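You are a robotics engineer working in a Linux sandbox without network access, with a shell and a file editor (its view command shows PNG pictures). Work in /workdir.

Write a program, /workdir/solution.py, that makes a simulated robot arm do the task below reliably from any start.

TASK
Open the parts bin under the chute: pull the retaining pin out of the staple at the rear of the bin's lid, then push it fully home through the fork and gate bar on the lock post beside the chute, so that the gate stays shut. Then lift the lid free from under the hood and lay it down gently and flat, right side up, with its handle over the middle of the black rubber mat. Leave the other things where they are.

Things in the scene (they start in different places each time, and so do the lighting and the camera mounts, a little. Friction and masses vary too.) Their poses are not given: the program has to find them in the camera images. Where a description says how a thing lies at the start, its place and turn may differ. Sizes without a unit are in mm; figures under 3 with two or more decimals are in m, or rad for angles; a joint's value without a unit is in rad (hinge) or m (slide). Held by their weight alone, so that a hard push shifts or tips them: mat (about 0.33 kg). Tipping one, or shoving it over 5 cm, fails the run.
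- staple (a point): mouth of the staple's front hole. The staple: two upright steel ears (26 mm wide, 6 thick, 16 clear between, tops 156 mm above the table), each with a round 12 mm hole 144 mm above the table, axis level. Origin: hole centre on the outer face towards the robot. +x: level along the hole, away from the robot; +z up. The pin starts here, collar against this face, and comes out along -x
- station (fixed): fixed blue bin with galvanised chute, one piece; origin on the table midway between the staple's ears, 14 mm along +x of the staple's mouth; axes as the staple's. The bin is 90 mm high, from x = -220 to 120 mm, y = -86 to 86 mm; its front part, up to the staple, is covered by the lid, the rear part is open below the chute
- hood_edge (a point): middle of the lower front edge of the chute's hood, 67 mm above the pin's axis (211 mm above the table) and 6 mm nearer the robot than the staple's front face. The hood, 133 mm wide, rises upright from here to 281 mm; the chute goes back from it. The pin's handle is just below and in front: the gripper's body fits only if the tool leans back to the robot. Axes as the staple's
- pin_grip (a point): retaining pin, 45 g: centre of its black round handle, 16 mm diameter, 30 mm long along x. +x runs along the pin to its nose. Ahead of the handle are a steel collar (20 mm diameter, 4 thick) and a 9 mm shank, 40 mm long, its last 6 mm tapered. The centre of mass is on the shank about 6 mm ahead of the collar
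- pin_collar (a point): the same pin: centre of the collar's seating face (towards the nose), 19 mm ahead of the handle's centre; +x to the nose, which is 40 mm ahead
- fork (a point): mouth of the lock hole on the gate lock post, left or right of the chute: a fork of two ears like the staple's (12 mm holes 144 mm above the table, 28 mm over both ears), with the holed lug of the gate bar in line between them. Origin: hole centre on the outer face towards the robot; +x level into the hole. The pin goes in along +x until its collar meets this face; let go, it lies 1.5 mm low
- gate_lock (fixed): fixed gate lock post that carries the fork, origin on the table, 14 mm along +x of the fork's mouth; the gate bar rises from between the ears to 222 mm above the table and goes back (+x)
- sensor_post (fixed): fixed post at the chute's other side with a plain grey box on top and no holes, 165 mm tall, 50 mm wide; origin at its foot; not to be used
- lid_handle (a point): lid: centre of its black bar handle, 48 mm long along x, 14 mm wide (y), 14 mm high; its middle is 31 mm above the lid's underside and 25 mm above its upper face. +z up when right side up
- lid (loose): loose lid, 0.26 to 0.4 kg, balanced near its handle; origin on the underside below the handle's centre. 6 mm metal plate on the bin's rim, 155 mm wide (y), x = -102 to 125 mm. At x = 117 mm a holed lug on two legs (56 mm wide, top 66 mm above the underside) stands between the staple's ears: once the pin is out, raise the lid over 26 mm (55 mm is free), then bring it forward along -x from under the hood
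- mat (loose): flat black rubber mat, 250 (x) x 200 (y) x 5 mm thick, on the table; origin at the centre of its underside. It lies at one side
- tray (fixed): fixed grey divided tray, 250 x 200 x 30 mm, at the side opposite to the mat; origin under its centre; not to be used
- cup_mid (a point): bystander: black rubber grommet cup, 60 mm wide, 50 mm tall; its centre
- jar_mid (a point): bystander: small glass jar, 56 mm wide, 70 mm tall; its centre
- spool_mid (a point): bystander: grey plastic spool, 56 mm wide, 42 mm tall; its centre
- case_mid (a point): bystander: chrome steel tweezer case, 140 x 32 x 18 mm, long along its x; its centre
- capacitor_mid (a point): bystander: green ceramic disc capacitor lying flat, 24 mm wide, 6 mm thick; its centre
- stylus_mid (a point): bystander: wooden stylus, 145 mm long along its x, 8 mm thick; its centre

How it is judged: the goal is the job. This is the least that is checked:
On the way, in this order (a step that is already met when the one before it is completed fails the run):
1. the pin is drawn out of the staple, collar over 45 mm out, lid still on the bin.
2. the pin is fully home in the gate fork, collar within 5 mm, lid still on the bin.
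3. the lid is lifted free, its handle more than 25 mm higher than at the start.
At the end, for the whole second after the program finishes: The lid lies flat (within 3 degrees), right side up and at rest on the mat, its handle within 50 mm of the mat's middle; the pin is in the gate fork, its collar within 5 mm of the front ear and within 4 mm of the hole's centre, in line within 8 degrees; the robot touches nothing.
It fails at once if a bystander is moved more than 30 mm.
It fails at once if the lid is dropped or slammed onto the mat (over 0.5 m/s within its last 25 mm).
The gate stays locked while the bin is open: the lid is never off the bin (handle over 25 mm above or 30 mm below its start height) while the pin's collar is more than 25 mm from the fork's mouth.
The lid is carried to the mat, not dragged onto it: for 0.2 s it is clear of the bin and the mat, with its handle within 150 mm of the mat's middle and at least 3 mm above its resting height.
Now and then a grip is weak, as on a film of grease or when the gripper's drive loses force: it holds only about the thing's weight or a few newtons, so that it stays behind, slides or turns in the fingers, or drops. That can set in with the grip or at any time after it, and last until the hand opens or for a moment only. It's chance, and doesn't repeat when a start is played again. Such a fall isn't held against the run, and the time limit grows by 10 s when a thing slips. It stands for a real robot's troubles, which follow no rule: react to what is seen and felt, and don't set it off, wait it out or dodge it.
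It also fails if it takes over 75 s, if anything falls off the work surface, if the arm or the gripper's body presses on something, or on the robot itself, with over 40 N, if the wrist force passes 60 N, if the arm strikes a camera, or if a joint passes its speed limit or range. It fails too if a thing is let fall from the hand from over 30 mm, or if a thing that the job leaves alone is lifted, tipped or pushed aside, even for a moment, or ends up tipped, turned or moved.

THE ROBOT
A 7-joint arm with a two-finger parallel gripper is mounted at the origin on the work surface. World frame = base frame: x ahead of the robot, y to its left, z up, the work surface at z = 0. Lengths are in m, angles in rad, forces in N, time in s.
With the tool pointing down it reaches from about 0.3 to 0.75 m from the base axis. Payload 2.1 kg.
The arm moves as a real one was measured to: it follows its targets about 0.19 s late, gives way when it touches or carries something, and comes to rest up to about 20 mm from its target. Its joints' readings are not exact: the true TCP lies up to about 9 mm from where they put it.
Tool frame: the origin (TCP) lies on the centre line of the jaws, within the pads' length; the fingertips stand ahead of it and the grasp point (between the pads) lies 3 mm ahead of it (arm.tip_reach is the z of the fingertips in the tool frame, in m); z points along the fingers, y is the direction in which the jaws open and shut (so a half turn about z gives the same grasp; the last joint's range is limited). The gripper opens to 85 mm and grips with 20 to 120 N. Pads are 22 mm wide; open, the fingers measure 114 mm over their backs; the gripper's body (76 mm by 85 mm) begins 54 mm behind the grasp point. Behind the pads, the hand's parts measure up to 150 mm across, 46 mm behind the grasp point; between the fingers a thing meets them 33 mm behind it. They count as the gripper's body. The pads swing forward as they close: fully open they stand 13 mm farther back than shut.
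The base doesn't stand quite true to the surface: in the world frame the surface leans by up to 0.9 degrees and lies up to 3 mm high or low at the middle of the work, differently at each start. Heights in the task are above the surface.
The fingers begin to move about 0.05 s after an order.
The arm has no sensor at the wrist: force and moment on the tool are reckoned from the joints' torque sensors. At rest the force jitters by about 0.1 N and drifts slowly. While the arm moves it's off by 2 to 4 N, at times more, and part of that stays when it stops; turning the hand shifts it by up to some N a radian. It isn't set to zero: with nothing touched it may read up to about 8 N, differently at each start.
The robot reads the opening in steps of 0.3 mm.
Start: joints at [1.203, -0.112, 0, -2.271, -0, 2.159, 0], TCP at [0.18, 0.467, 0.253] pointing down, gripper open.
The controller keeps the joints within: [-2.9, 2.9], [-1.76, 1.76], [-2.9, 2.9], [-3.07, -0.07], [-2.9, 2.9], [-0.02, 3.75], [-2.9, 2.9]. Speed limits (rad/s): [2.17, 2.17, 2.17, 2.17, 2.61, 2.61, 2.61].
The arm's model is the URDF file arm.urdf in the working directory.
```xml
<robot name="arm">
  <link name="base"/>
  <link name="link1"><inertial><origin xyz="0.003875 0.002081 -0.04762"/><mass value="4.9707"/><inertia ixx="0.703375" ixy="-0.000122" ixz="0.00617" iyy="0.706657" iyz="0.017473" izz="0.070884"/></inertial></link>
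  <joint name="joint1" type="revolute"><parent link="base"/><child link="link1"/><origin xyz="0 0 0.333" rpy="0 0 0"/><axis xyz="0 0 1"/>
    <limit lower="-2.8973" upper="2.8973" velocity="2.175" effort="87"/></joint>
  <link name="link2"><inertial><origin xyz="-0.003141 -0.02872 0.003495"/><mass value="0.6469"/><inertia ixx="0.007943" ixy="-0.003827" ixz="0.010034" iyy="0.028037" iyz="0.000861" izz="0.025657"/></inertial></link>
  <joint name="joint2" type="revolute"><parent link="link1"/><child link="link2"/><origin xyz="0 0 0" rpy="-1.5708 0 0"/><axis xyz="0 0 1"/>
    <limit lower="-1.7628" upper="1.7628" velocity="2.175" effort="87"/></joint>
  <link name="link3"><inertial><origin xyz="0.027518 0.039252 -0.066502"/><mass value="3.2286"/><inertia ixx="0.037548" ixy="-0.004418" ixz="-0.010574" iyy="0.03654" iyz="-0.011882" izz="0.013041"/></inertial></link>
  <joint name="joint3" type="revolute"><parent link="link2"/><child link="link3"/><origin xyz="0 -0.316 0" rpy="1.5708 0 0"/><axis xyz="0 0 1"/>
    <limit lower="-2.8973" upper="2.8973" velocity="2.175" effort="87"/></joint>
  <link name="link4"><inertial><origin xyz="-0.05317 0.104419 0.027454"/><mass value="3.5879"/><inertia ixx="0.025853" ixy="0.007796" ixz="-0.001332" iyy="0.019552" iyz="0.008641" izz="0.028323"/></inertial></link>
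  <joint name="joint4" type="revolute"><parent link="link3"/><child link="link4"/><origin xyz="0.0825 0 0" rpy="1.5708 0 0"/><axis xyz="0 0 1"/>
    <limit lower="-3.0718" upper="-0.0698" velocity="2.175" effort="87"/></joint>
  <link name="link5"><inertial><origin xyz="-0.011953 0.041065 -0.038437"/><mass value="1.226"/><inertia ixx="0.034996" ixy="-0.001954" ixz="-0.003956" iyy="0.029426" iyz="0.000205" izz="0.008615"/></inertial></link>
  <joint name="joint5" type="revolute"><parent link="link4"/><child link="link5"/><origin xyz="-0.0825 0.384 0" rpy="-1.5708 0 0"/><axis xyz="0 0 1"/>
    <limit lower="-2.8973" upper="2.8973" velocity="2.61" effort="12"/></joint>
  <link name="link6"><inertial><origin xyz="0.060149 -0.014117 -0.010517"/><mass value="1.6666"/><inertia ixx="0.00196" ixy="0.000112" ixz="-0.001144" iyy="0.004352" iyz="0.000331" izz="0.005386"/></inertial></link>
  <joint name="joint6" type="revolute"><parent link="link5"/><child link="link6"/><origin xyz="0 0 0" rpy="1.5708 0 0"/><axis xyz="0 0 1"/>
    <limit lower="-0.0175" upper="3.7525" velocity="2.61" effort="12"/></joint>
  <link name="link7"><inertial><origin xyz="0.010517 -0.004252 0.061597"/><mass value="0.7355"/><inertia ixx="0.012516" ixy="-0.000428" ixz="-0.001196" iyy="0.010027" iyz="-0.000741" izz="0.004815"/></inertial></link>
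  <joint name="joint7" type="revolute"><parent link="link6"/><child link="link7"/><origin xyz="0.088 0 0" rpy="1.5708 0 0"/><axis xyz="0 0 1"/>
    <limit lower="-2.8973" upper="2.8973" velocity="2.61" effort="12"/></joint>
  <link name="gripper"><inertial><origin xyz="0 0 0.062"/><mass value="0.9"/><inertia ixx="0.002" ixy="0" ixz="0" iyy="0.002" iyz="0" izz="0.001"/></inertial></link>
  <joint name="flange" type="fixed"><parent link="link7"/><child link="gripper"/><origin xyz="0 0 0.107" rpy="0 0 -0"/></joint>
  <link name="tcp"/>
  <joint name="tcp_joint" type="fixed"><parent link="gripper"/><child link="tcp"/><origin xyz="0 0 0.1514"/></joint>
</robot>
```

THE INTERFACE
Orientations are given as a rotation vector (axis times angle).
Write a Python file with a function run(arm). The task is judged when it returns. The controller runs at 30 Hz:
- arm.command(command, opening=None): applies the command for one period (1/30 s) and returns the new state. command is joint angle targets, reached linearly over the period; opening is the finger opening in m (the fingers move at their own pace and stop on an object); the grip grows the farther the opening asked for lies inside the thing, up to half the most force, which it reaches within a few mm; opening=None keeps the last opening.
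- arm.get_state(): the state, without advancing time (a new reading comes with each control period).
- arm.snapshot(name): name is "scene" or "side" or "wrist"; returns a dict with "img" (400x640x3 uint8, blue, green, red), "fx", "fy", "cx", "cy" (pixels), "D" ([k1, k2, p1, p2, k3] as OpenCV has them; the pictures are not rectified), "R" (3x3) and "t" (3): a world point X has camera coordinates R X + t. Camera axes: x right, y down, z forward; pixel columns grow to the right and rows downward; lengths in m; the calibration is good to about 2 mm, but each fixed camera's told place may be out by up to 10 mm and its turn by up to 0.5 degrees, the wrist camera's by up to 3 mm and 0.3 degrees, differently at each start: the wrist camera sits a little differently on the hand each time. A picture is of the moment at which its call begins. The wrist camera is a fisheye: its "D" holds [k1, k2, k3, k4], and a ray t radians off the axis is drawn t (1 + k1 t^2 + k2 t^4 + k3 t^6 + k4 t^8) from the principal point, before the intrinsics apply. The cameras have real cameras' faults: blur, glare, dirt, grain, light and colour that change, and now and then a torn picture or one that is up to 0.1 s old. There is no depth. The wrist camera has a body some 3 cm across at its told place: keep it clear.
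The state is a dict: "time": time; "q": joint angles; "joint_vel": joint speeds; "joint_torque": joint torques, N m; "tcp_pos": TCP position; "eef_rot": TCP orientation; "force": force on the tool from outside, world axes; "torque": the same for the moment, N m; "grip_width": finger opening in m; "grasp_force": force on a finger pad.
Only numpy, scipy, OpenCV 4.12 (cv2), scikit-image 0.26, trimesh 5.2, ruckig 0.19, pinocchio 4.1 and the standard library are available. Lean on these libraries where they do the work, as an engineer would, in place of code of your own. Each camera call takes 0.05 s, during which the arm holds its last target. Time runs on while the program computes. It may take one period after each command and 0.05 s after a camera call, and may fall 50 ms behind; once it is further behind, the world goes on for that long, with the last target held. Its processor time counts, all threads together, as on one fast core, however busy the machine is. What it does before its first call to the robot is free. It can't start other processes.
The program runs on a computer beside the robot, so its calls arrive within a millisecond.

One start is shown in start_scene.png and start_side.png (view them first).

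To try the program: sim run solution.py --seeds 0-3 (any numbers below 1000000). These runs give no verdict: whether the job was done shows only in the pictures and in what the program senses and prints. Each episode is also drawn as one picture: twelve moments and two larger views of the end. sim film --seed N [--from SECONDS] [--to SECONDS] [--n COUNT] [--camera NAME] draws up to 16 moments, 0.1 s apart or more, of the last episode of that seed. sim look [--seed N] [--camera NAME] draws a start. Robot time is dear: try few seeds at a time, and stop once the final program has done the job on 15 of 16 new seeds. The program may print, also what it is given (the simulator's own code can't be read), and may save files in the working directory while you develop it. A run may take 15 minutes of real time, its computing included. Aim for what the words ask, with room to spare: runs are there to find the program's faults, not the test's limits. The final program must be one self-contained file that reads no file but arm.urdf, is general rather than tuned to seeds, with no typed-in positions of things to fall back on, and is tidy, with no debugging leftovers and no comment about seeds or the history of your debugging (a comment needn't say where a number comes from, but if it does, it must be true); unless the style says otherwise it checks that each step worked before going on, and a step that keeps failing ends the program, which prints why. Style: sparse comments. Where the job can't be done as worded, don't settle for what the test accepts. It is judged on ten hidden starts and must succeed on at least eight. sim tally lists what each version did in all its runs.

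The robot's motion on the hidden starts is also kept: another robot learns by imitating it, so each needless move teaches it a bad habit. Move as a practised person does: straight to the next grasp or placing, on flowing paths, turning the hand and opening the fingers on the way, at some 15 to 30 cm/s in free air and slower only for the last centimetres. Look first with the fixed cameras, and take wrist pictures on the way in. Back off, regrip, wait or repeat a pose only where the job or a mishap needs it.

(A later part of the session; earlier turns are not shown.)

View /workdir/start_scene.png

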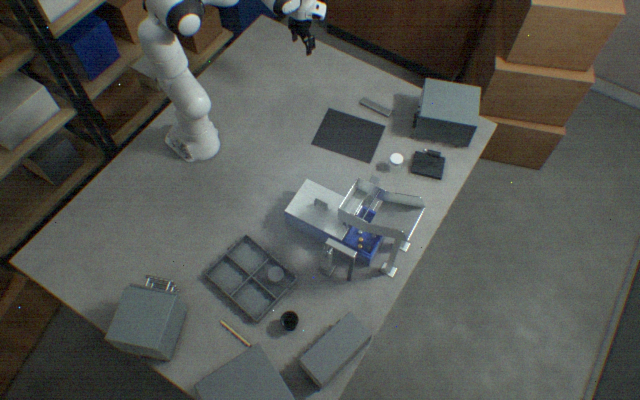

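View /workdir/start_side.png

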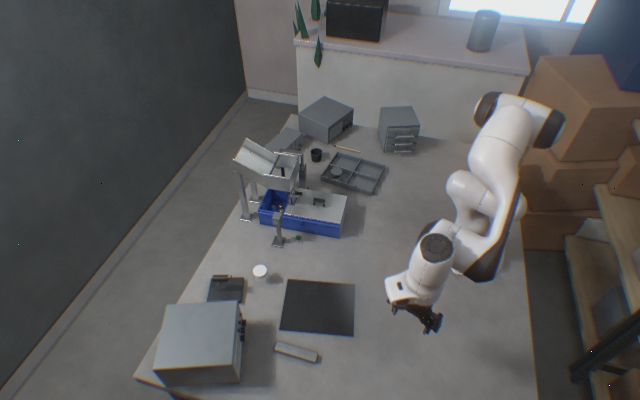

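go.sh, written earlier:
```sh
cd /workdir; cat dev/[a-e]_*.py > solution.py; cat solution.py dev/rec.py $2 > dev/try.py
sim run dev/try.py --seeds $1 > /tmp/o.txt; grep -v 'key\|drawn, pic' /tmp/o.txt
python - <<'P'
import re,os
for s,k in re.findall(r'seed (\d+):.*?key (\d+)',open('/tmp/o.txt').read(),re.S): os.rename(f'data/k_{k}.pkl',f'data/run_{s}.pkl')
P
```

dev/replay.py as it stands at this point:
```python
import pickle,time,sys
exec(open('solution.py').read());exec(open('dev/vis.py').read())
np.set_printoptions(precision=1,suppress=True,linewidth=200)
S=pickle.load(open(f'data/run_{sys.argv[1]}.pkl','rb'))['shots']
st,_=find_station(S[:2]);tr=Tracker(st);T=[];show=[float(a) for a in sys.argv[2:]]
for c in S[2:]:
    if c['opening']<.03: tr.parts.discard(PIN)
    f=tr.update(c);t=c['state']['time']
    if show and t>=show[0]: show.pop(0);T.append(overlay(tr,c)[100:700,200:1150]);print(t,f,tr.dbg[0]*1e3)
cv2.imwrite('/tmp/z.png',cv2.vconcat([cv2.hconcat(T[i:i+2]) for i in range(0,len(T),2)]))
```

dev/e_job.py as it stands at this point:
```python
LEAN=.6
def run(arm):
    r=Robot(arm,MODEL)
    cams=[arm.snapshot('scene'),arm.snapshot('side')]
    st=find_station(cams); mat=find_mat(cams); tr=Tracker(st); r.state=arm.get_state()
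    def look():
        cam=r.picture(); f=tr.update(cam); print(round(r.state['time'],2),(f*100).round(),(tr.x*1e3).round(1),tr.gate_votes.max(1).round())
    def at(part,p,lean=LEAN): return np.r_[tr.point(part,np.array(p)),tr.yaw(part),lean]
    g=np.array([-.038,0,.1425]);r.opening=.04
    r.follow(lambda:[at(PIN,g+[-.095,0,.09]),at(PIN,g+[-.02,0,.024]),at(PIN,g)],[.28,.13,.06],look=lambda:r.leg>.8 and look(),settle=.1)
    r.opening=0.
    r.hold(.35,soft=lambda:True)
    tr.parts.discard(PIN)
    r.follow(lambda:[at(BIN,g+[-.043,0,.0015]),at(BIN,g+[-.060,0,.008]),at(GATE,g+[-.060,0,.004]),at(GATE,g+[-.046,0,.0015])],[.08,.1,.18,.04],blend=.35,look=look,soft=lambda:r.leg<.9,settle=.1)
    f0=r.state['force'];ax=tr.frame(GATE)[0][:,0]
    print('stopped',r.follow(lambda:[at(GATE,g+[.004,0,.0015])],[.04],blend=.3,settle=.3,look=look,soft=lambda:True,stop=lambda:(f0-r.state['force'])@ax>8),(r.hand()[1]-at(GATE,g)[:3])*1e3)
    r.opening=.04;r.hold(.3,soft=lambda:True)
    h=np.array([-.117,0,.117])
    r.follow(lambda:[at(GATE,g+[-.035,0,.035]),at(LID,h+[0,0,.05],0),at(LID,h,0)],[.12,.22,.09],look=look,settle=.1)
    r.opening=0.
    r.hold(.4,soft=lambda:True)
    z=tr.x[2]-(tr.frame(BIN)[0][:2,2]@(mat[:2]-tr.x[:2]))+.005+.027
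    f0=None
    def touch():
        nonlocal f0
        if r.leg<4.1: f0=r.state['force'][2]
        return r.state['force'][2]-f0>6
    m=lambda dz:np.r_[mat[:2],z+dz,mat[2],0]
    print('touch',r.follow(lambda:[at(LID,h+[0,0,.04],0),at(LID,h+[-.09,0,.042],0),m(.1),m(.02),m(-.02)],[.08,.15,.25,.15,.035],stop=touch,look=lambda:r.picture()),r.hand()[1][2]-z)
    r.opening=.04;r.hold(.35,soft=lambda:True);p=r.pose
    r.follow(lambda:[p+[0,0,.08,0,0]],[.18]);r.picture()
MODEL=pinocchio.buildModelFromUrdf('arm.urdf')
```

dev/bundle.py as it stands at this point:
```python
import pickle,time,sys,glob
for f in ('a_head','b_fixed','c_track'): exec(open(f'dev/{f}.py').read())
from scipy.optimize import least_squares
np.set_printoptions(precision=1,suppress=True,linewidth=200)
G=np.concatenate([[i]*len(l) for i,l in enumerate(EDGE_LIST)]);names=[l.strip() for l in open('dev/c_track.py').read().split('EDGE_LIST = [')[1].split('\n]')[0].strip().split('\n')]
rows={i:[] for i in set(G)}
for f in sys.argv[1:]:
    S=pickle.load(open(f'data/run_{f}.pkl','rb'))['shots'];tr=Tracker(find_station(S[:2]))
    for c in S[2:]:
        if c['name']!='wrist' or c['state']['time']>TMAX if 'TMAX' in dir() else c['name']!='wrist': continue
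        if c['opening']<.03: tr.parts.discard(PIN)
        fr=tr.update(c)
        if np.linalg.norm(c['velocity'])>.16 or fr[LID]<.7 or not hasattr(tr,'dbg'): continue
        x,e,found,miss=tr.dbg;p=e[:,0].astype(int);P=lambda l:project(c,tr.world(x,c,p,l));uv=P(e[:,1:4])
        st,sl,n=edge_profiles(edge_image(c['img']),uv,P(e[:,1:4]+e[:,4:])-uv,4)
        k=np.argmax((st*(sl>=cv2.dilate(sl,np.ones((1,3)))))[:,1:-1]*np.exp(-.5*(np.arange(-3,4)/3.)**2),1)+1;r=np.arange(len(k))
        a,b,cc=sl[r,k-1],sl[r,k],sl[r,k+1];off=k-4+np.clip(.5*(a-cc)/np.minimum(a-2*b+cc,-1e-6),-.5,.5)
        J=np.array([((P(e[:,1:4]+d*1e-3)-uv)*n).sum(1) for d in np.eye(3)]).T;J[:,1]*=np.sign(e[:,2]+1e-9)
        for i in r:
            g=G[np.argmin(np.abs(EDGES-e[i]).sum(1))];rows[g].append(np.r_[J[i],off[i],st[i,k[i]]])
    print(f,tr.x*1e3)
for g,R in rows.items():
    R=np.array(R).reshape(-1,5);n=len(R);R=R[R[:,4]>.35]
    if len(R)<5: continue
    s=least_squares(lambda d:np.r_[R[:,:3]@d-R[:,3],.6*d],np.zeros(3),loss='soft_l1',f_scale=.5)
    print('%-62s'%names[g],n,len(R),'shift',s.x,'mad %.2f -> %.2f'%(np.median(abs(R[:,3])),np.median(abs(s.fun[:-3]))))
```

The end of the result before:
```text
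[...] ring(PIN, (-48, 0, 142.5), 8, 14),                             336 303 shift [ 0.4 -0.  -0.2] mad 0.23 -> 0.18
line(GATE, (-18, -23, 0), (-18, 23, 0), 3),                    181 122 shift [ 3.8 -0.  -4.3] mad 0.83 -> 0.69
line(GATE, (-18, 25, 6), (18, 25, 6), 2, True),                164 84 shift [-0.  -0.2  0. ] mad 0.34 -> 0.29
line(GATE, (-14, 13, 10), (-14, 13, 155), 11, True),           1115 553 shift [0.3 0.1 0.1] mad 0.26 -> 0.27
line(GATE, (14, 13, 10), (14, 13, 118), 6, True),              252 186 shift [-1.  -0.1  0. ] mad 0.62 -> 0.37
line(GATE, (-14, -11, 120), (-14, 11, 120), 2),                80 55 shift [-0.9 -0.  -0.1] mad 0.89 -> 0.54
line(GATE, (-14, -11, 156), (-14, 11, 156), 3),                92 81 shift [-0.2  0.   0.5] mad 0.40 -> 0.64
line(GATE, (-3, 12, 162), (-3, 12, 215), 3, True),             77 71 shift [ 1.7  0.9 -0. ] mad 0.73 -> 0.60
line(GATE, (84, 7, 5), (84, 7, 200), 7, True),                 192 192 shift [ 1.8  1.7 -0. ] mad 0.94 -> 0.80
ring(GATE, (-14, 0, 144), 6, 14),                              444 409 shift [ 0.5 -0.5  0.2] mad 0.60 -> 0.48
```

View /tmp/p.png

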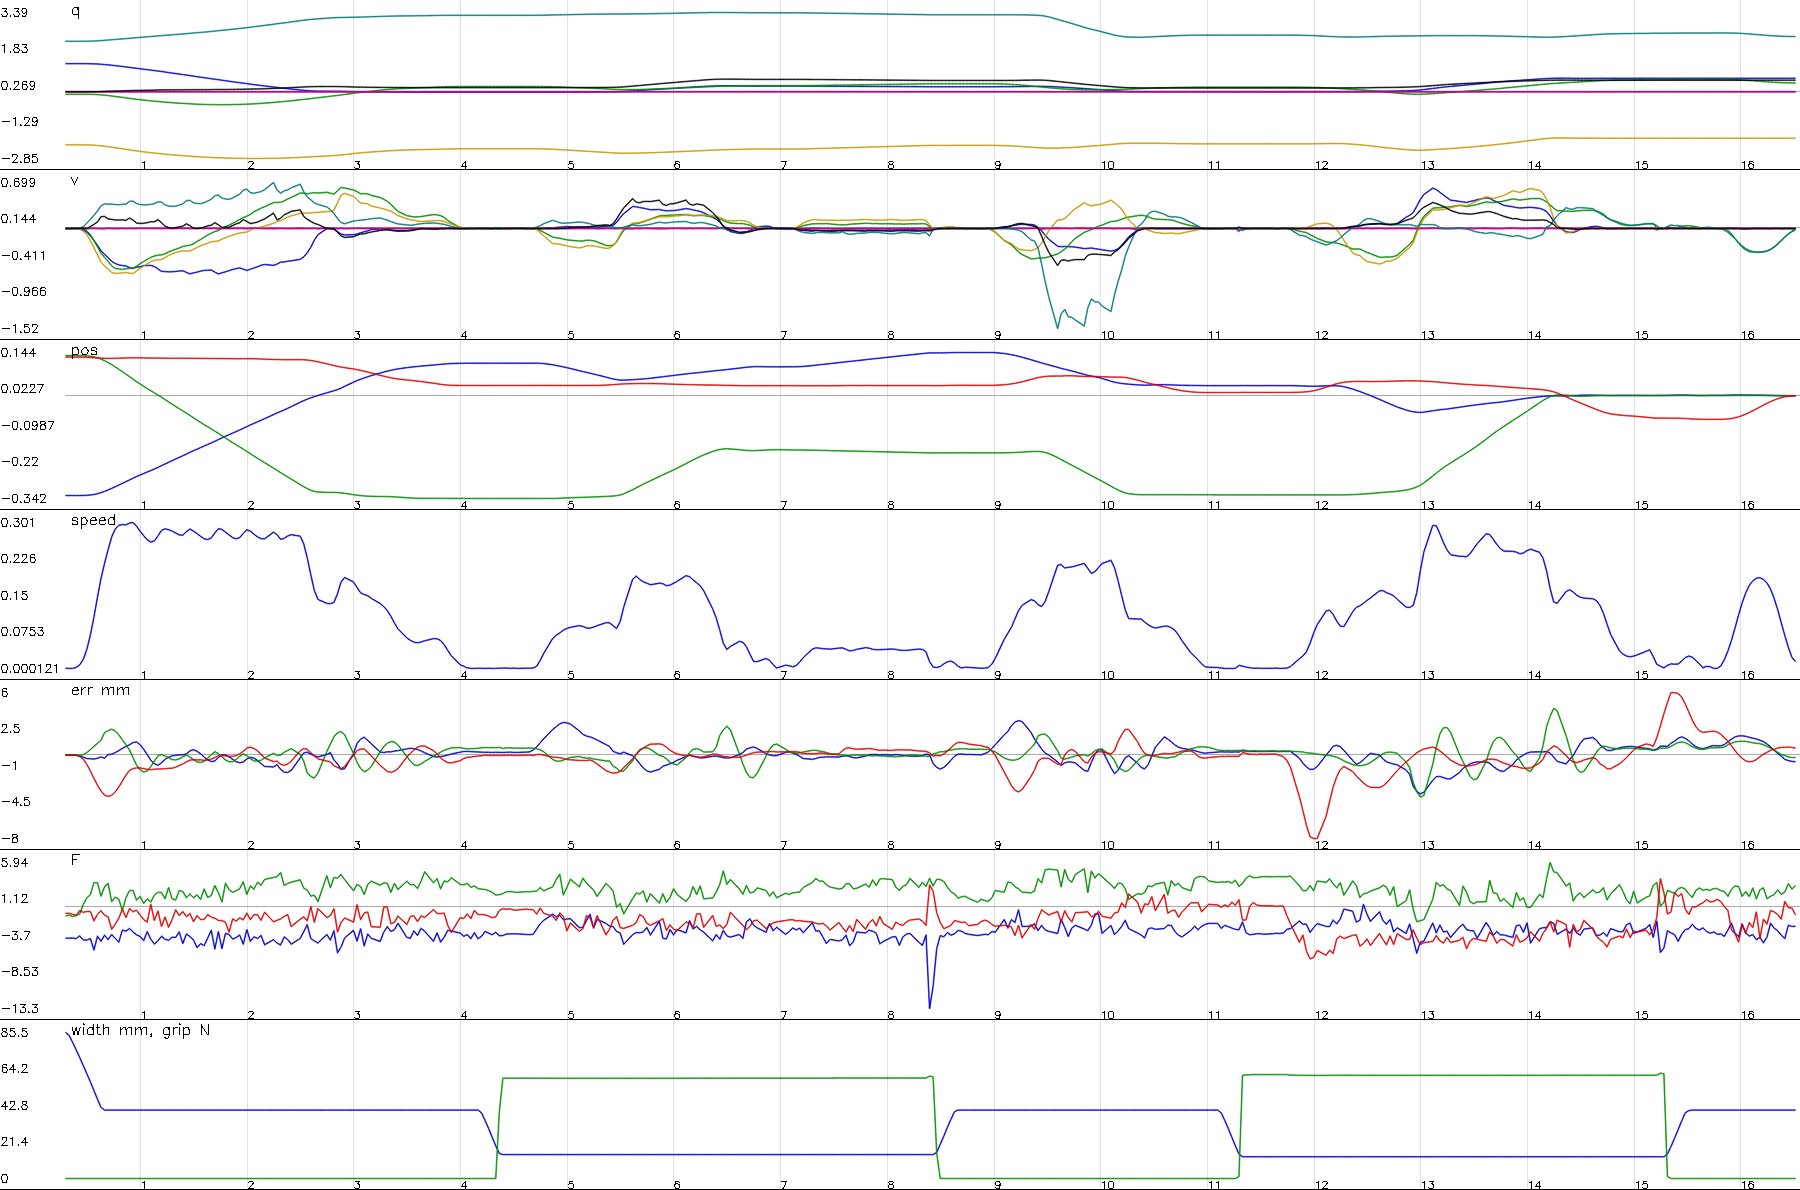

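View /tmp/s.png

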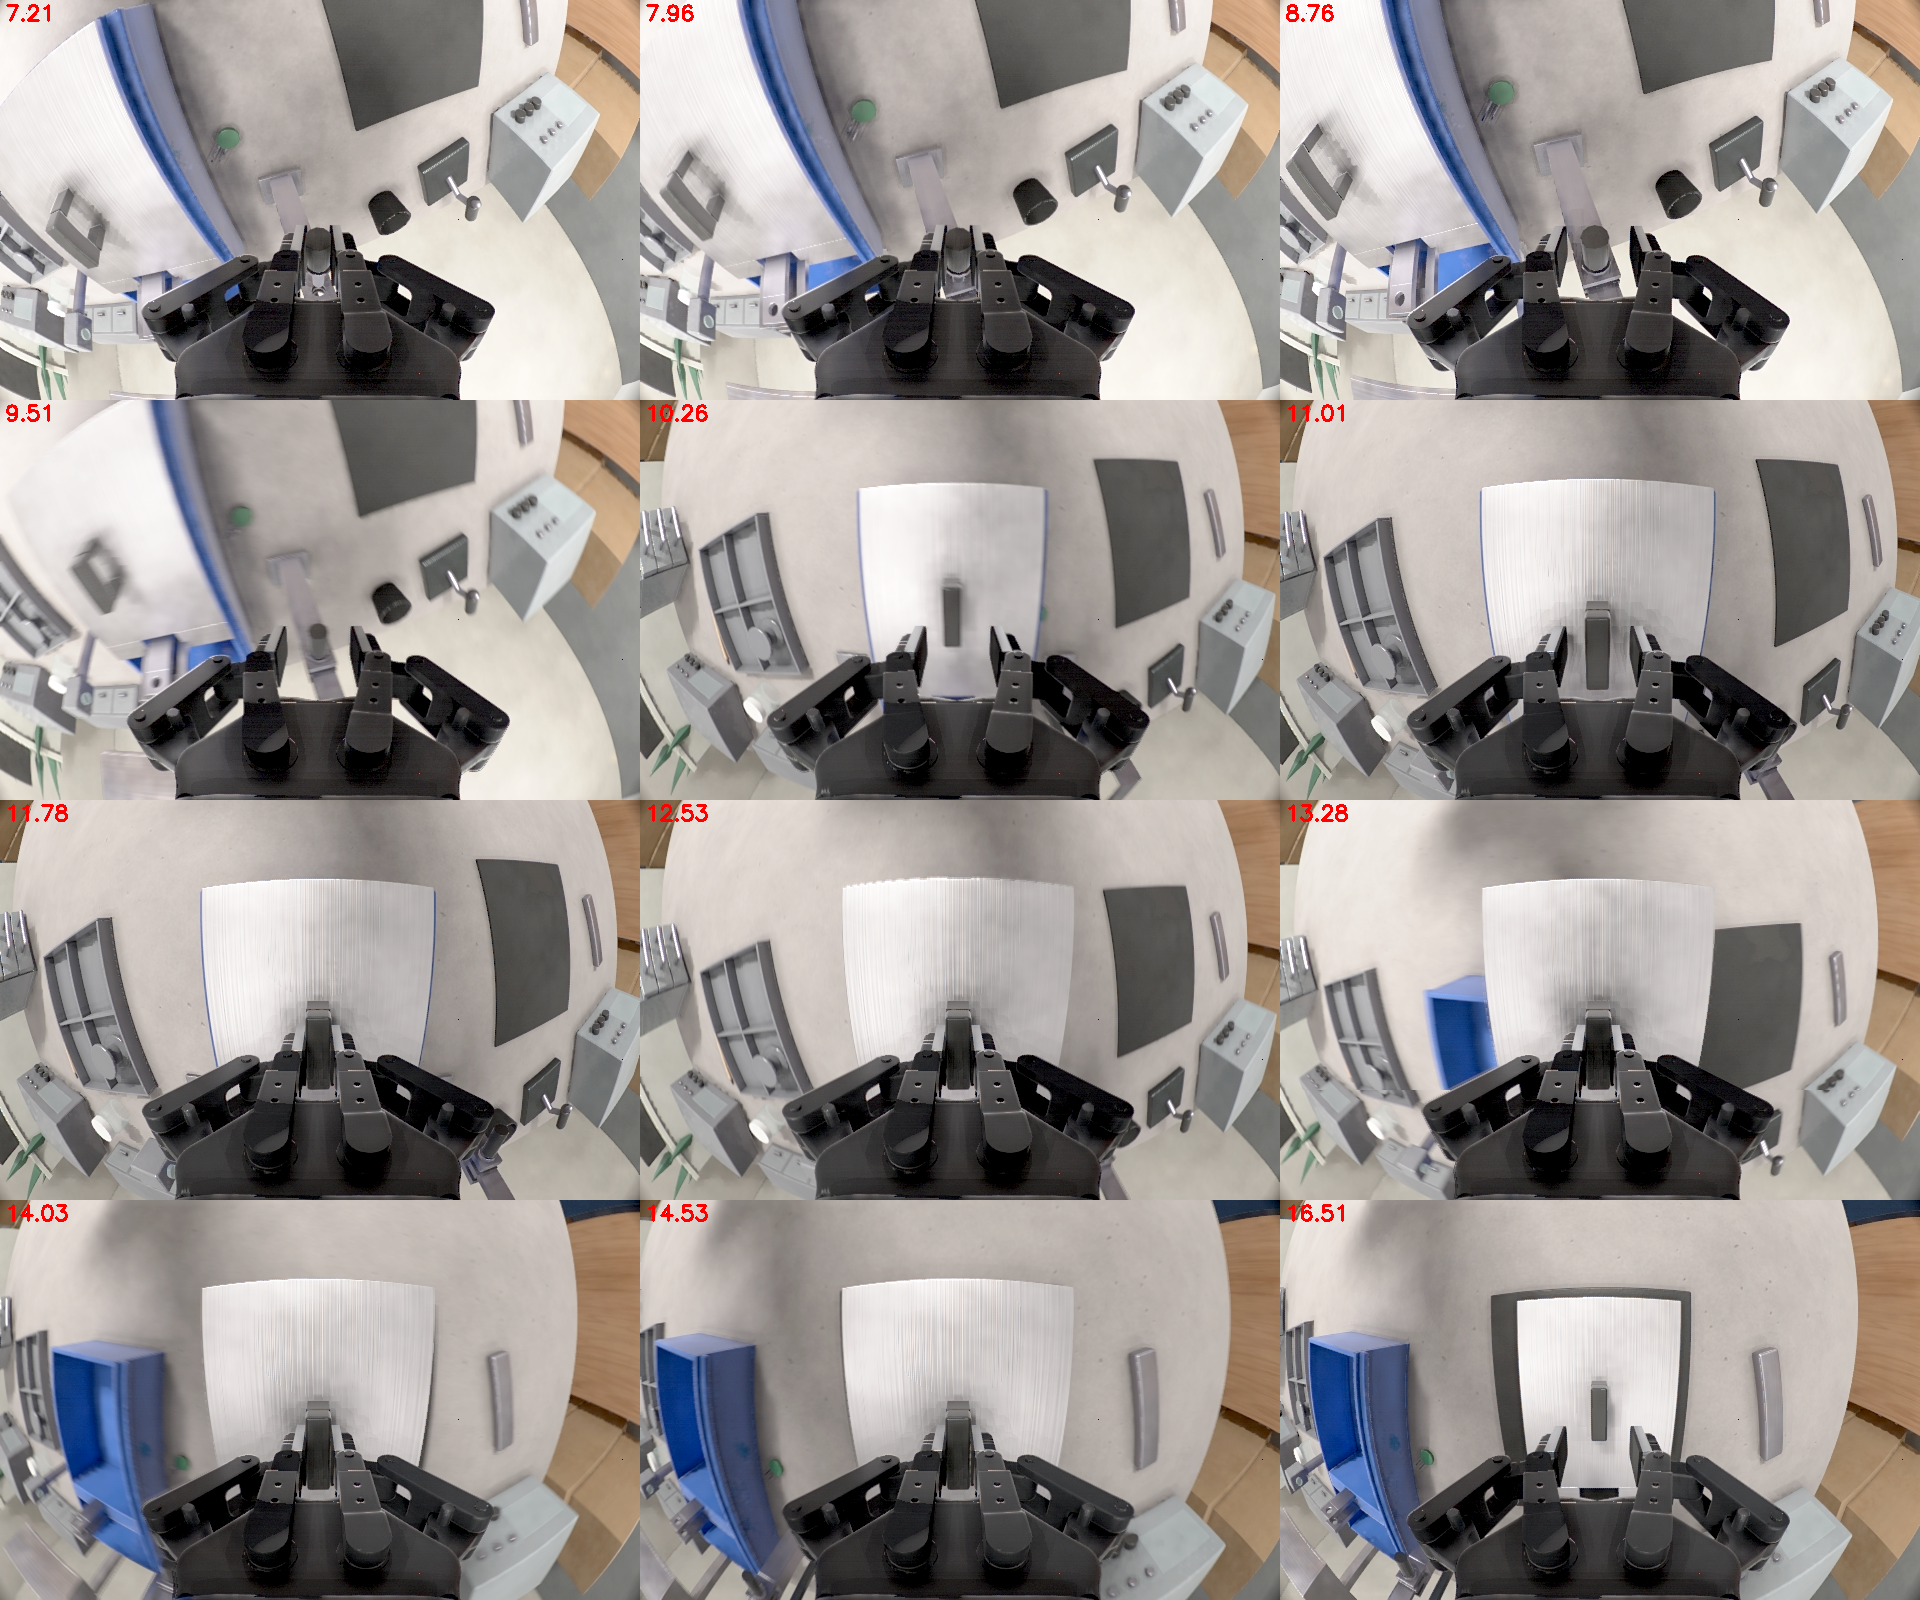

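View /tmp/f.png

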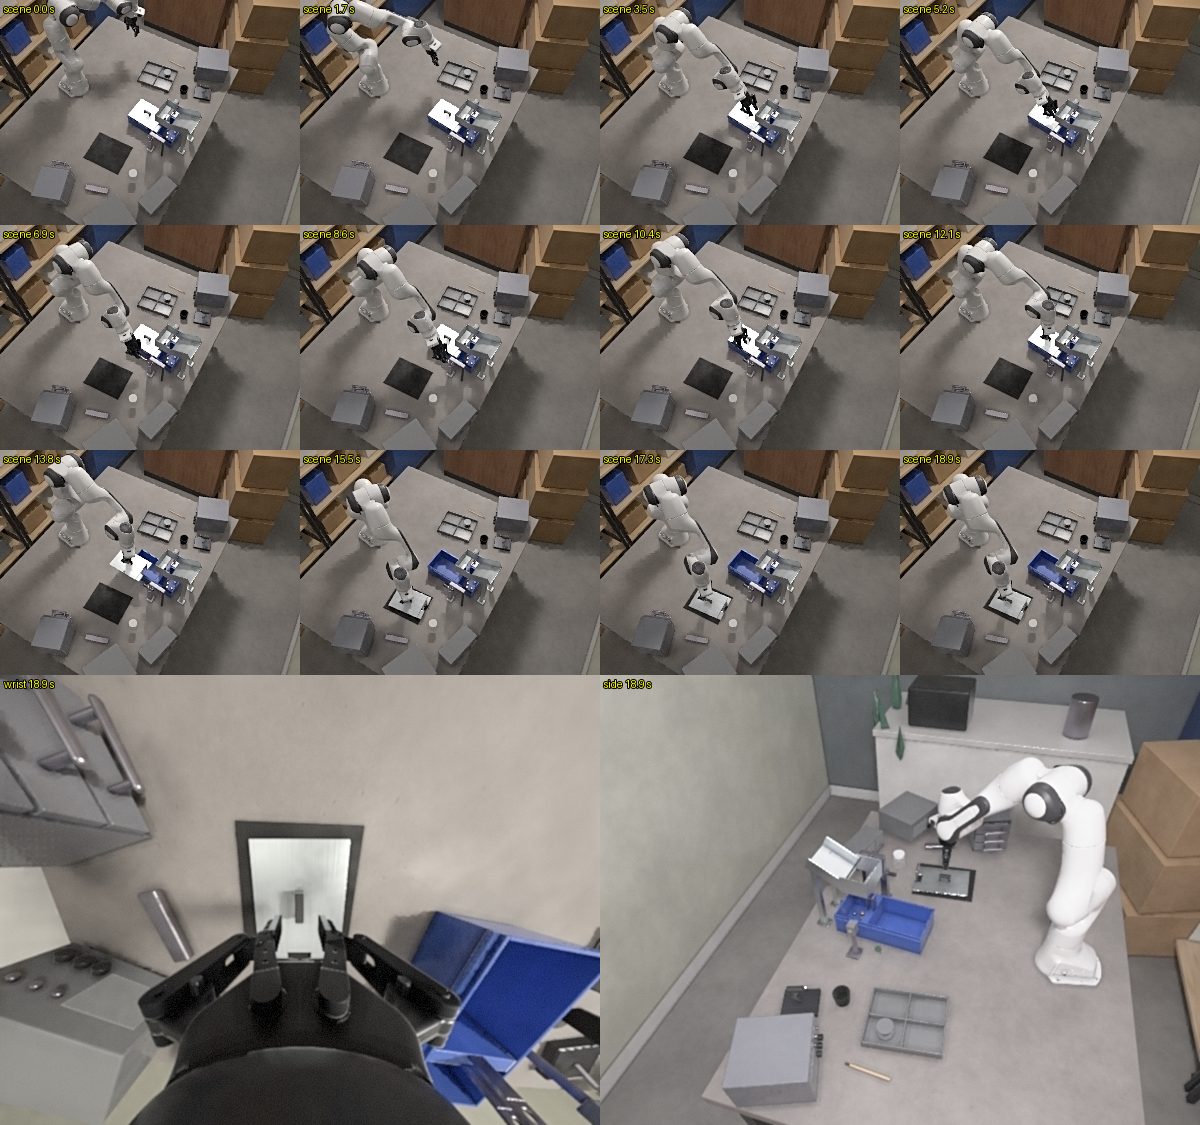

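```bash
cd /workdir; sed -i 's/tr.gate_votes.max(1).round())/tr.gate_votes.max(1).round()) if 0 else 0/; s/f=tr.update(cam); print/f=tr.update(cam); print/; s/g+\[.004,0,.0015\]/g+[.006,0,.0015]/; s/@ax>8/@ax>6/' dev/e_job.py; sed -i "s/^    r.opening=.04;r.hold(.3,/    print(tr.x*1e3,tr.gate_votes.max(1));r.opening=.04;r.hold(.3,/" dev/e_job.py; bash dev/go.sh 6-11
cat > dev/summ.py <<'E'
import pickle,sys,cv2,numpy as np
rows=[]
for s in sys.argv[1:]:
    d=pickle.load(open(f'data/run_{s}.pkl','rb'));S=[c for c in d['shots'] if c['name']=='wrist'];L=d['log']
    w=np.array([c['opening'] for c in S]);cl=w<.03;ch=np.flatnonzero(np.diff(cl.astype(int)))
    idx=[ch[0],ch[0]+1,ch[1]-7,ch[1]+1,ch[2]+3,-1] if len(ch)>2 else np.linspace(0,len(S)-1,6).astype(int)
    T=[]
    for k,i in enumerate(idx):
        c=S[i];im=(255*(c['img']/255.)**.65).astype(np.uint8)
        im=cv2.resize(im[205:315,260:380] if k<4 else im[40:330,160:480],(320,290),interpolation=cv2.INTER_CUBIC);cv2.putText(im,'%s %.1f'%(s,c['state']['time']),(5,20),0,.6,(0,0,255),2);T.append(im)
    rows.append(cv2.hconcat(T))
    f=np.array([l['grasp_force'] for l in L]);g=np.array([l['grip_width'] for l in L]);m=np.array([l['op']==0 for l in L])&(g<.016);print(s,np.percentile(f[m],[5,50]).round(),(np.unique(g[m])*1e3).round(1))
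cv2.imwrite('/tmp/z.png',cv2.vconcat(rows))
E
python dev/summ.py 6 7 8 9 10 11
```

View /tmp/z.png

```text
seed 6: ran (18.57 s, 0.47 s of it while the program computed)
  peaks (forces smoothed over 0.04 s; joint_speed as a share of its limit): {'wrist_N': 10.16, 'joint_speed': 0.53}
  printed:
    stopped True [-0.4  1.2  1.6]
    [ 639.5   22.5    6.9   -5.8   -9.9  -47.7   -0.1    0.1   -0.6   12.  -155.    23.8    0.5   -0.    -0.    13.7] [46.  28.1]
    touch True -0.0015824135952543297
seed 7: ran (19.01 s, 1.01 s of it while the program computed)
  peaks (forces smoothed over 0.04 s; joint_speed as a share of its limit): {'wrist_N': 13.15, 'joint_speed': 0.65}
  printed:
    stopped True [1.4 0.4 1.7]
    [634.1  75.3   8.    8.7 -29.  -98.    0.    0.2  -1.3  -2.7 153.3 -14.8   0.7   0.2  -0.   12.3] [58.1 82.3]
    touch True 0.00031644163901644456
seed 8: ran (18.59 s, 0.72 s of it while the program computed)
  peaks (forces smoothed over 0.04 s; joint_speed as a share of its limit): {'wrist_N': 12.88, 'joint_speed': 0.59}
  printed:
    stopped True [-0.1  0.7  1.7]
    [ 612.    60.     3.8    1.9  -11.1  114.    -0.3    0.1    3.7   -4.1 -153.4   24.7    0.9   -0.1    0.     8.5] [46.6  7.6]
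    touch True 0.001247681508141786
seed 9: ran (18.61 s, 0.82 s of it while the program computed)
  peaks (forces smoothed over 0.04 s; joint_speed as a share of its limit): {'wrist_N': 10.3, 'joint_speed': 0.57}
  printed:
    stopped True [2.7 0.3 1.3]
    [ 649.9    3.     2.   -11.9   -2.3  113.1    0.    -0.1   -1.9    6.3 -150.6    8.     1.1    0.     0.    11.6] [46.6 26.6]
    touch True 0.0038087327061841272
seed 10: ran (18.01 s, 0.07 s of it while the program computed)
  peaks (forces smoothed over 0.04 s; joint_speed as a share of its limit): {'wrist_N': 11.44, 'joint_speed': 0.57}
  printed:
    stopped True [-0.5  0.6  1.7]
    [ 674.6  -33.5    5.3   -0.9  -12.6 -136.8   -0.1    0.    -1.4    8.6  155.4  -24.4    1.     0.    -0.    19.6] [23.4 46.3]
    touch True 0.000957607495867957
seed 11: ran (17.81 s, 0.21 s of it while the program computed)
  peaks (forces smoothed over 0.04 s; joint_speed as a share of its limit): {'wrist_N': 13.92, 'joint_speed': 0.61}
  printed:
    stopped True [2.  0.  1.1]
    [ 633.9  -24.1    2.7   -4.1  -29.5 -177.1   -0.1    0.2   -2.2   -1.3  156.3  -20.4    0.8    0.1   -0.    14.7] [37.3 53.2]
    touch True 0.0025499956956446385
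6 run
6 [59. 61.] [12.7 13.7 14.3 14.6]
7 [59. 60.] [12.7 13.7 14.3 14.6]
8 [59. 60.] [12.7 13.7 14.3 14.6]
9 [59. 61.] [12.7 13.7 14.3 14.6]
10 [59. 60.] [12.7 14.  14.3 14.6]
11 [59. 59.] [12.7 14.  14.3 14.6]
```

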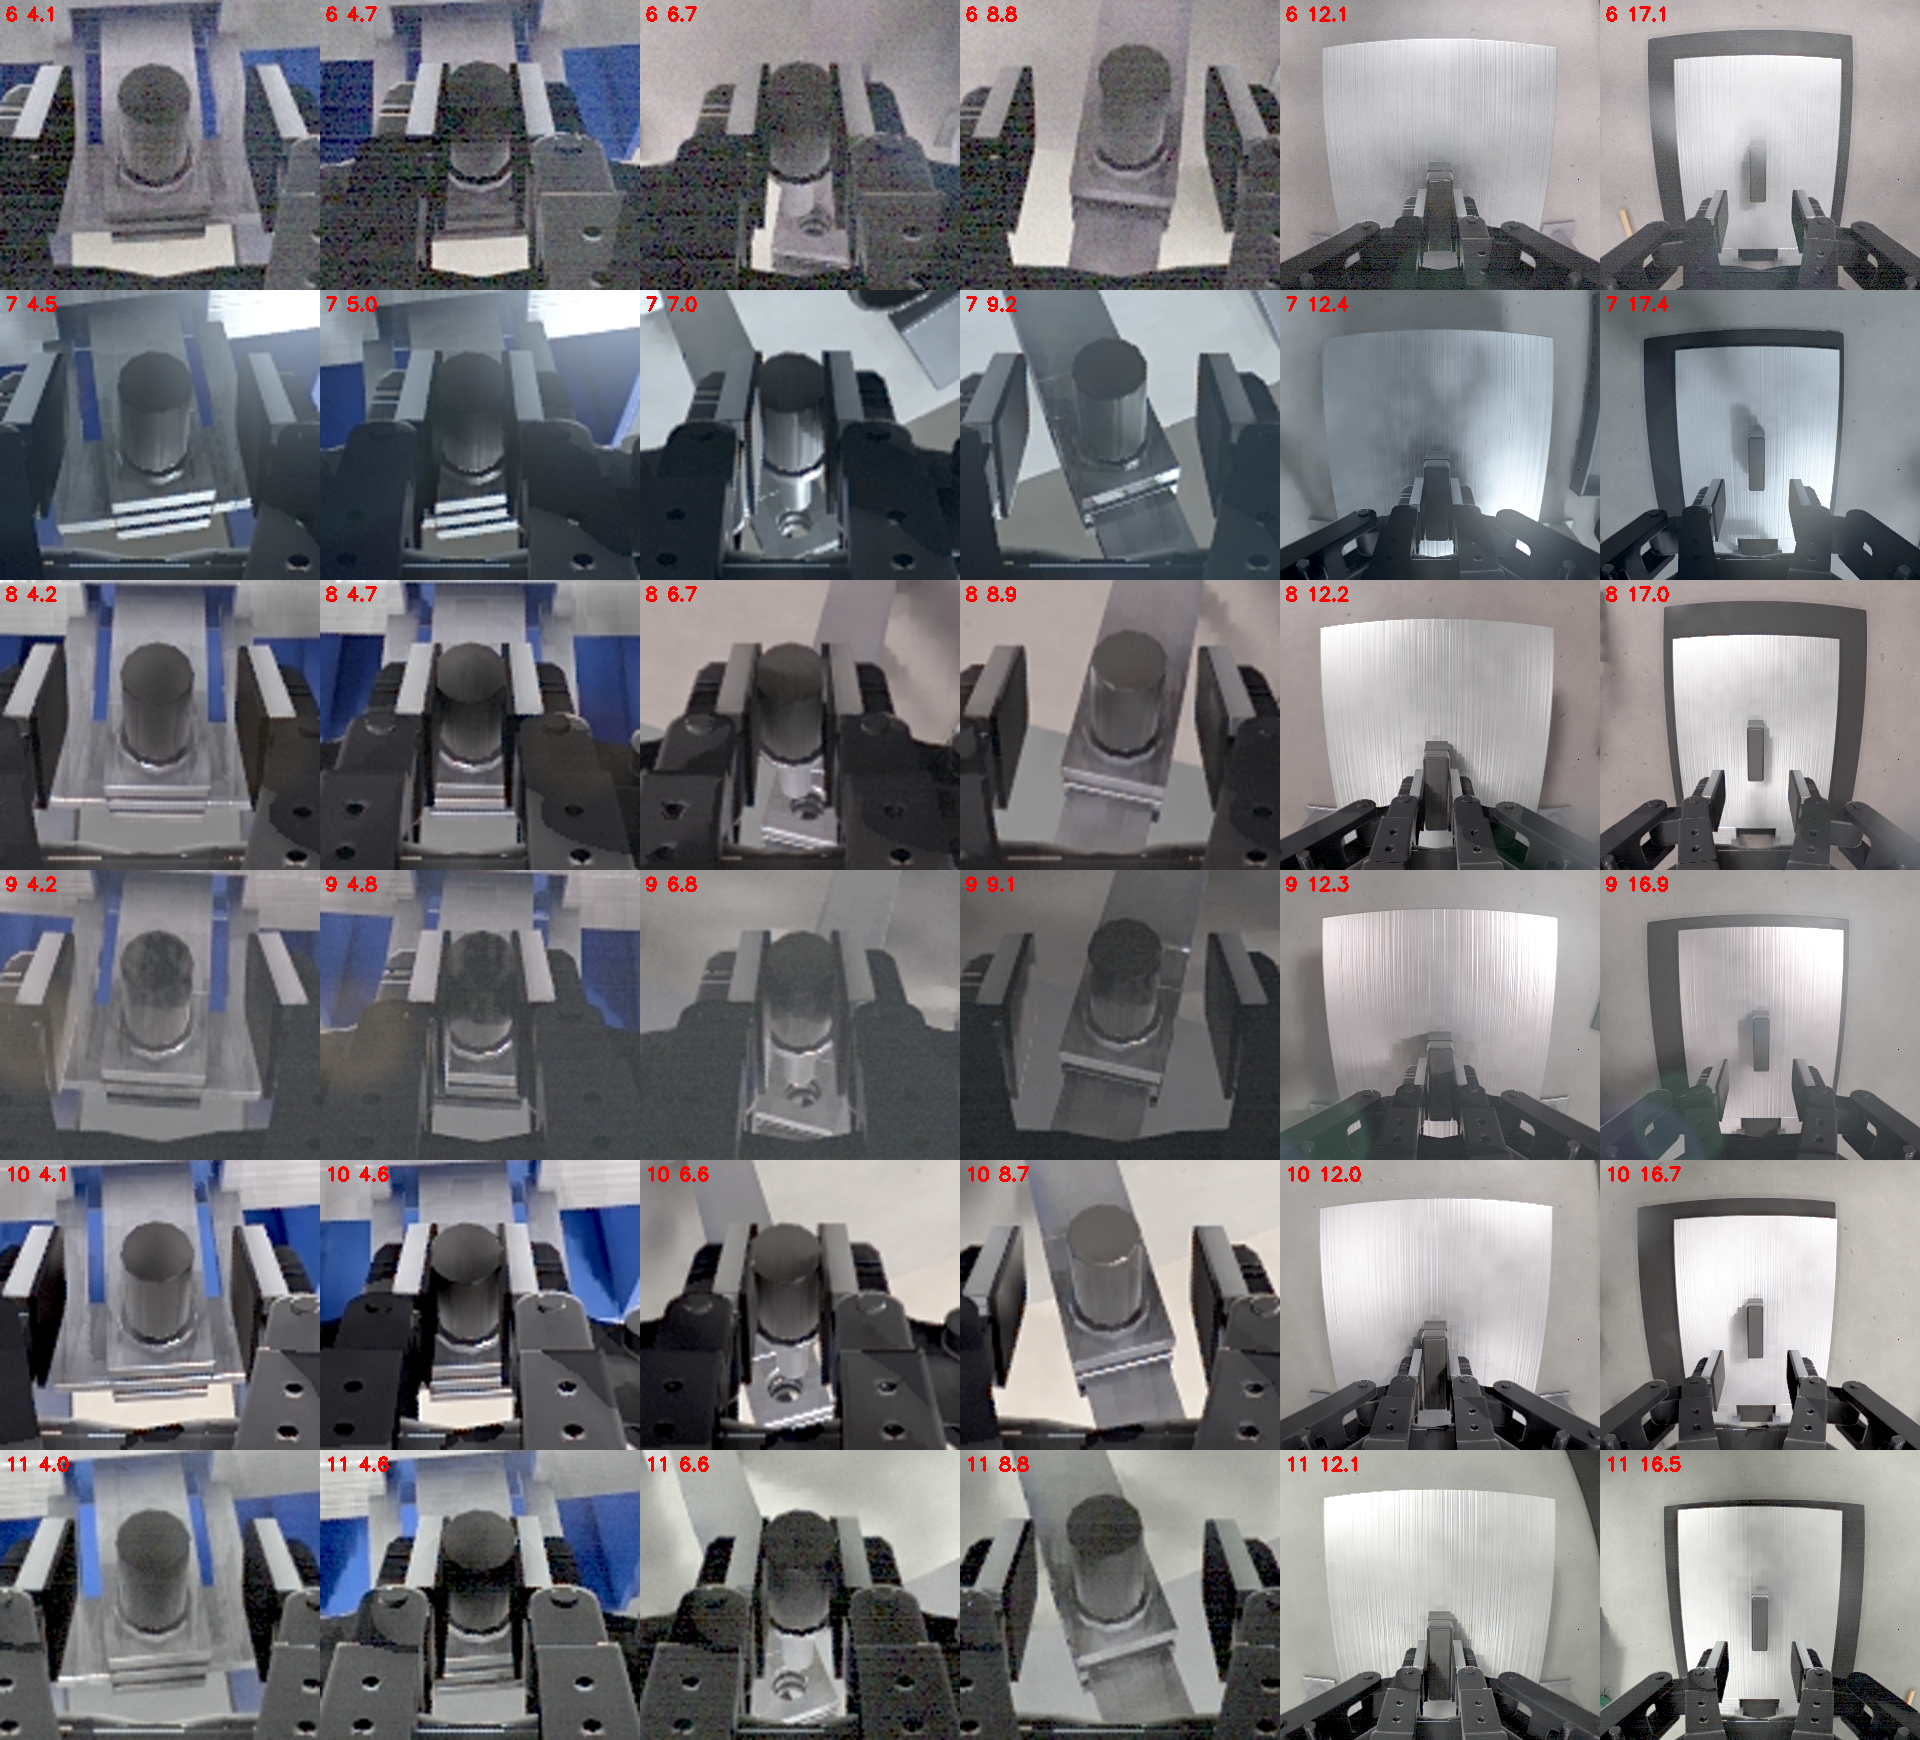

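```bash
cd /workdir; python dev/bundle.py 4 5 6 7 8 9 10 11 | tail -24; cat > dev/t3.py <<'E'
import pickle,time,sys,cProfile,pstats
for f in ('a_head','b_fixed','c_track'): exec(open(f'dev/{f}.py').read())
np.set_printoptions(precision=1,suppress=True,linewidth=200)
G=np.concatenate([[i]*len(l) for i,l in enumerate(EDGE_LIST)])
pr=cProfile.Profile();n=0
for s in range(2,12):
    S=pickle.load(open(f'data/run_{s}.pkl','rb'))['shots'];tr=Tracker(find_station(S[:2]));out=np.zeros((2,G.max()+1));rec=[]
    for c in S[2:]:
        if c['opening']<.03: break
        tr.parts.discard(GATE);x9=tr.x[9:12].copy();pr.enable();f=tr.update(c);pr.disable();n+=1
        if f[LID]>.6: rec.append((c,tr.x.copy()))
    for k,side in enumerate((-1,1)):
        for c,x in rec:
            x=x.copy();x[9:12]=GATE_STEPS[tr.gate_votes[k].argmax()]+[0,side*.155,0];e=tr.visible(x,c,{GATE});st=tr.measure(x,c,edge_image(c['img']),e,20)[0]**2
            v=st[:,19:22].max(1)-st.mean(1)
            for ee,vv in zip(e,v): out[k,G[np.argmin(np.abs(EDGES-ee).sum(1))]]+=vv/len(rec)
    b=tr.gate_votes.max(1).argmax();print(s,len(rec),tr.gate_votes.max(1),'true',out[b,15:],'false',out[1-b,15:],GATE_STEPS[tr.gate_votes[1-b].argmax()]*1e3)
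print(n);pstats.Stats(pr).sort_stats('cumtime').print_stats(14)
E
OMP_NUM_THREADS=1 python dev/t3.py | cut -c1-200
```

```text
line(BIN, (-220, -75, 0), (-220, 75, 0), 8),                   134 100 shift [-0.1 -0.1  4.3] mad 0.51 -> 0.56
line(BIN, (-220, 77.5, 4), (-220, 77.5, 70), 4, True),         193 181 shift [-0.4  0.4 -0.1] mad 0.35 -> 0.36
line(BIN, (120, -75, 90), (120, 75, 90), 8),                   62 47 shift [-0.8  0.   1. ] mad 0.78 -> 0.72
line(BIN, (-14, 13, 98), (-14, 13, 155), 5, True),             1080 951 shift [-0.   0.3 -0. ] mad 0.25 -> 0.19
line(BIN, (-14, -12, 156), (-14, 12, 156), 3),                 239 223 shift [-4.1 -0.1  1.9] mad 0.89 -> 0.75
line(LID, (-219, -75, 93), (-219, 75, 93), 8),                 521 457 shift [-0.   0.6  0.3] mad 0.16 -> 0.18
line(LID, (-215, 77.5, 96), (5, 77.5, 96), 12, True),          4267 3915 shift [14.7  0.  -0.2] mad 0.15 -> 0.14
line(LID, (8, 32, 96), (8, 75, 96), 4, True),                  1057 1020 shift [-0.3  0.   0.2] mad 0.12 -> 0.12
line(LID, (-20, -20, 96), (-20, 20, 96), 4),                   644 632 shift [-0.6 -0.   0.9] mad 0.25 -> 0.19
line(LID, (-3, 28, 100), (-3, 28, 154), 4, True),              512 427 shift [0.4 0.5 0. ] mad 0.34 -> 0.28
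line(LID, (-140, 7, 128), (-94, 7, 128), 5, True),             2040 1801 shift [ 0.4 -0.3  0.1] mad 0.43 -> 0.32
line(LID, (-93, -6, 128), (-93, 6, 128), 3),                   607 568 shift [-0.5  0.1 -0.5] mad 0.99 -> 0.67
line(LID, (-141, 7, 98), (-141, 7, 127), 3, True),             1326 1086 shift [ 0.1 -0.2 -0.1] mad 0.54 -> 0.55
line(LID, (-141, -6, 96), (-141, 6, 96), 2),                   436 370 shift [-0.4  0.   2.1] mad 1.00 -> 0.83
ring(PIN, (-48, 0, 142.5), 8, 14),                             658 560 shift [ 0.2 -0.1 -0. ] mad 0.31 -> 0.18
line(GATE, (-18, -23, 0), (-18, 23, 0), 3),                    391 320 shift [ 2.8  0.  -2.8] mad 0.54 -> 0.52
line(GATE, (-18, 25, 6), (18, 25, 6), 2, True),                409 302 shift [-0.1  0.  -1.6] mad 0.32 -> 0.34
line(GATE, (-14, 13, 10), (-14, 13, 155), 11, True),           2291 1501 shift [0.3 0.2 0.6] mad 0.25 -> 0.25
line(GATE, (14, 13, 10), (14, 13, 118), 6, True),              551 419 shift [-0.4 -0.2 -0. ] mad 0.28 -> 0.24
line(GATE, (-14, -11, 120), (-14, 11, 120), 2),                145 70 shift [-0.7  0.   0.3] mad 0.66 -> 0.52
line(GATE, (-14, -11, 156), (-14, 11, 156), 3),                196 194 shift [ 0.6 -0.  -0.1] mad 0.30 -> 0.36
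line(GATE, (-3, 12, 162), (-3, 12, 215), 3, True),             156 122 shift [ 0.6 -0.7  0. ] mad 0.90 -> 0.19
line(GATE, (84, 7, 5), (84, 7, 200), 7, True),                 343 342 shift [ 3.1  2.1 -0.1] mad 0.79 -> 0.22
ring(GATE, (-14, 0, 144), 6, 14),                              954 818 shift [ 0.5 -0.3 -0.1] mad 0.66 -> 0.62
2 12 [98.8 64.8] true [0.5 0.3 3.3 1.2 0.4 0.5 1.4 3.  2.8] false [ 1.1 -0.1  2.8  2.5  0.7 -0.1 -0.  -0.1  1.2] [ 3. 12. -0.]
3 7 [92.  63.8] true [0.8 0.4 4.3 2.4 0.2 0.6 1.3 3.9 4.7] false [ 0.7  1.1  9.5 -0.6 -0.2  1.1 -0.2 -0.2 -0.3] [  12.     1.5 -100. ]
4 6 [37.3 58.5] true [0.3 0.3 3.9 1.6 0.1 1.  1.3 3.8 2.6] false [ 0.4  0.9  8.4 -0.4 -0.1  0.3  0.   0.1 -0.3] [ 18.    4.5 150. ]
5 7 [75.1 47.6] true [0.5 0.4 4.1 1.2 0.8 0.9 0.5 3.1 2.8] false [-0.1  0.8  6.5 -0.5 -0.1  1.1 -0.  -0.2  0.6] [  18.   -3. -200.]
6 6 [57.4 34.5] true [0.7 0.5 5.2 1.9 0.3 0.7 0.3 3.  3.9] false [ 0.3  0.5  6.7  0.   0.   0.7 -0.1  0.   1.5] [  -0.    -1.5 -100. ]
7 8 [58.1 82.3] true [0.5 0.5 3.5 2.4 0.2 1.  1.  3.4 2.7] false [ 0.   1.1  9.2 -0.4 -0.2  1.2 -0.  -0.1 -1. ] [ 15.   -1.5 200. ]
8 7 [132.6  27.9] true [1.5 0.4 6.2 2.7 1.1 1.5 0.8 3.9 4.6] false [ 1.3 -0.1  1.7  2.2  0.9 -0.1  0.   0.   1.5] [-3.  13.5 -0. ]
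9 6 [62.9 39.7] true [0.5 0.5 3.1 1.8 0.8 1.2 0.9 3.5 4.5] false [ 1.2  0.   3.8  3.3  0.9 -0.1  0.  -0.1  1. ] [  3.   10.5 -50. ]
10 8 [34.4 85.4] true [1.1 0.5 3.8 2.2 0.4 0.6 0.9 2.9 1.8] false [ 1.   0.2  4.8 -0.   0.3 -0.2 -0.   0.  -0.4] [  6.  15. 200.]
11 6 [49.1 81.7] true [ 1.   0.3  4.7  1.7 -0.   0.9  1.5  4.4  3.7] false [ 0.5  1.1  8.1 -0.3 -0.1  0.9 -0.  -0.   0.7] [  6.   -1.5 150. ]
89
         820775 function calls in 2.438 seconds

   Ordered by: cumulative time
   List reduced from 161 to 14 due to restriction <14>

   ncalls  tottime  percall  cumtime  percall filename:lineno(function)
       89    0.010    0.000    2.435    0.027 <string>:154(update)
      331    0.027    0.000    1.192    0.004 <string>:146(measure)
       78    0.347    0.004    1.123    0.014 <string>:176(vote_for_gate)
     5958    0.010    0.000    0.873    0.000 <string>:148(<lambda>)
     6203    0.160    0.000    0.756    0.000 <string>:127(world)
       89    0.133    0.001    0.301    0.003 <string>:195(search)
      331    0.098    0.000    0.265    0.001 <string>:85(edge_profiles)
       89    0.073    0.001    0.220    0.002 <string>:80(edge_image)
    25703    0.159    0.000    0.211    0.000 <string>:111(frame)
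      245    0.049    0.000    0.171    0.001 <string>:132(visible)
     6203    0.157    0.000    0.158    0.000 <string>:38(project)
    14080    0.132    0.000    0.132    0.000 {method 'reduce' of 'numpy.ufunc' objects}
```

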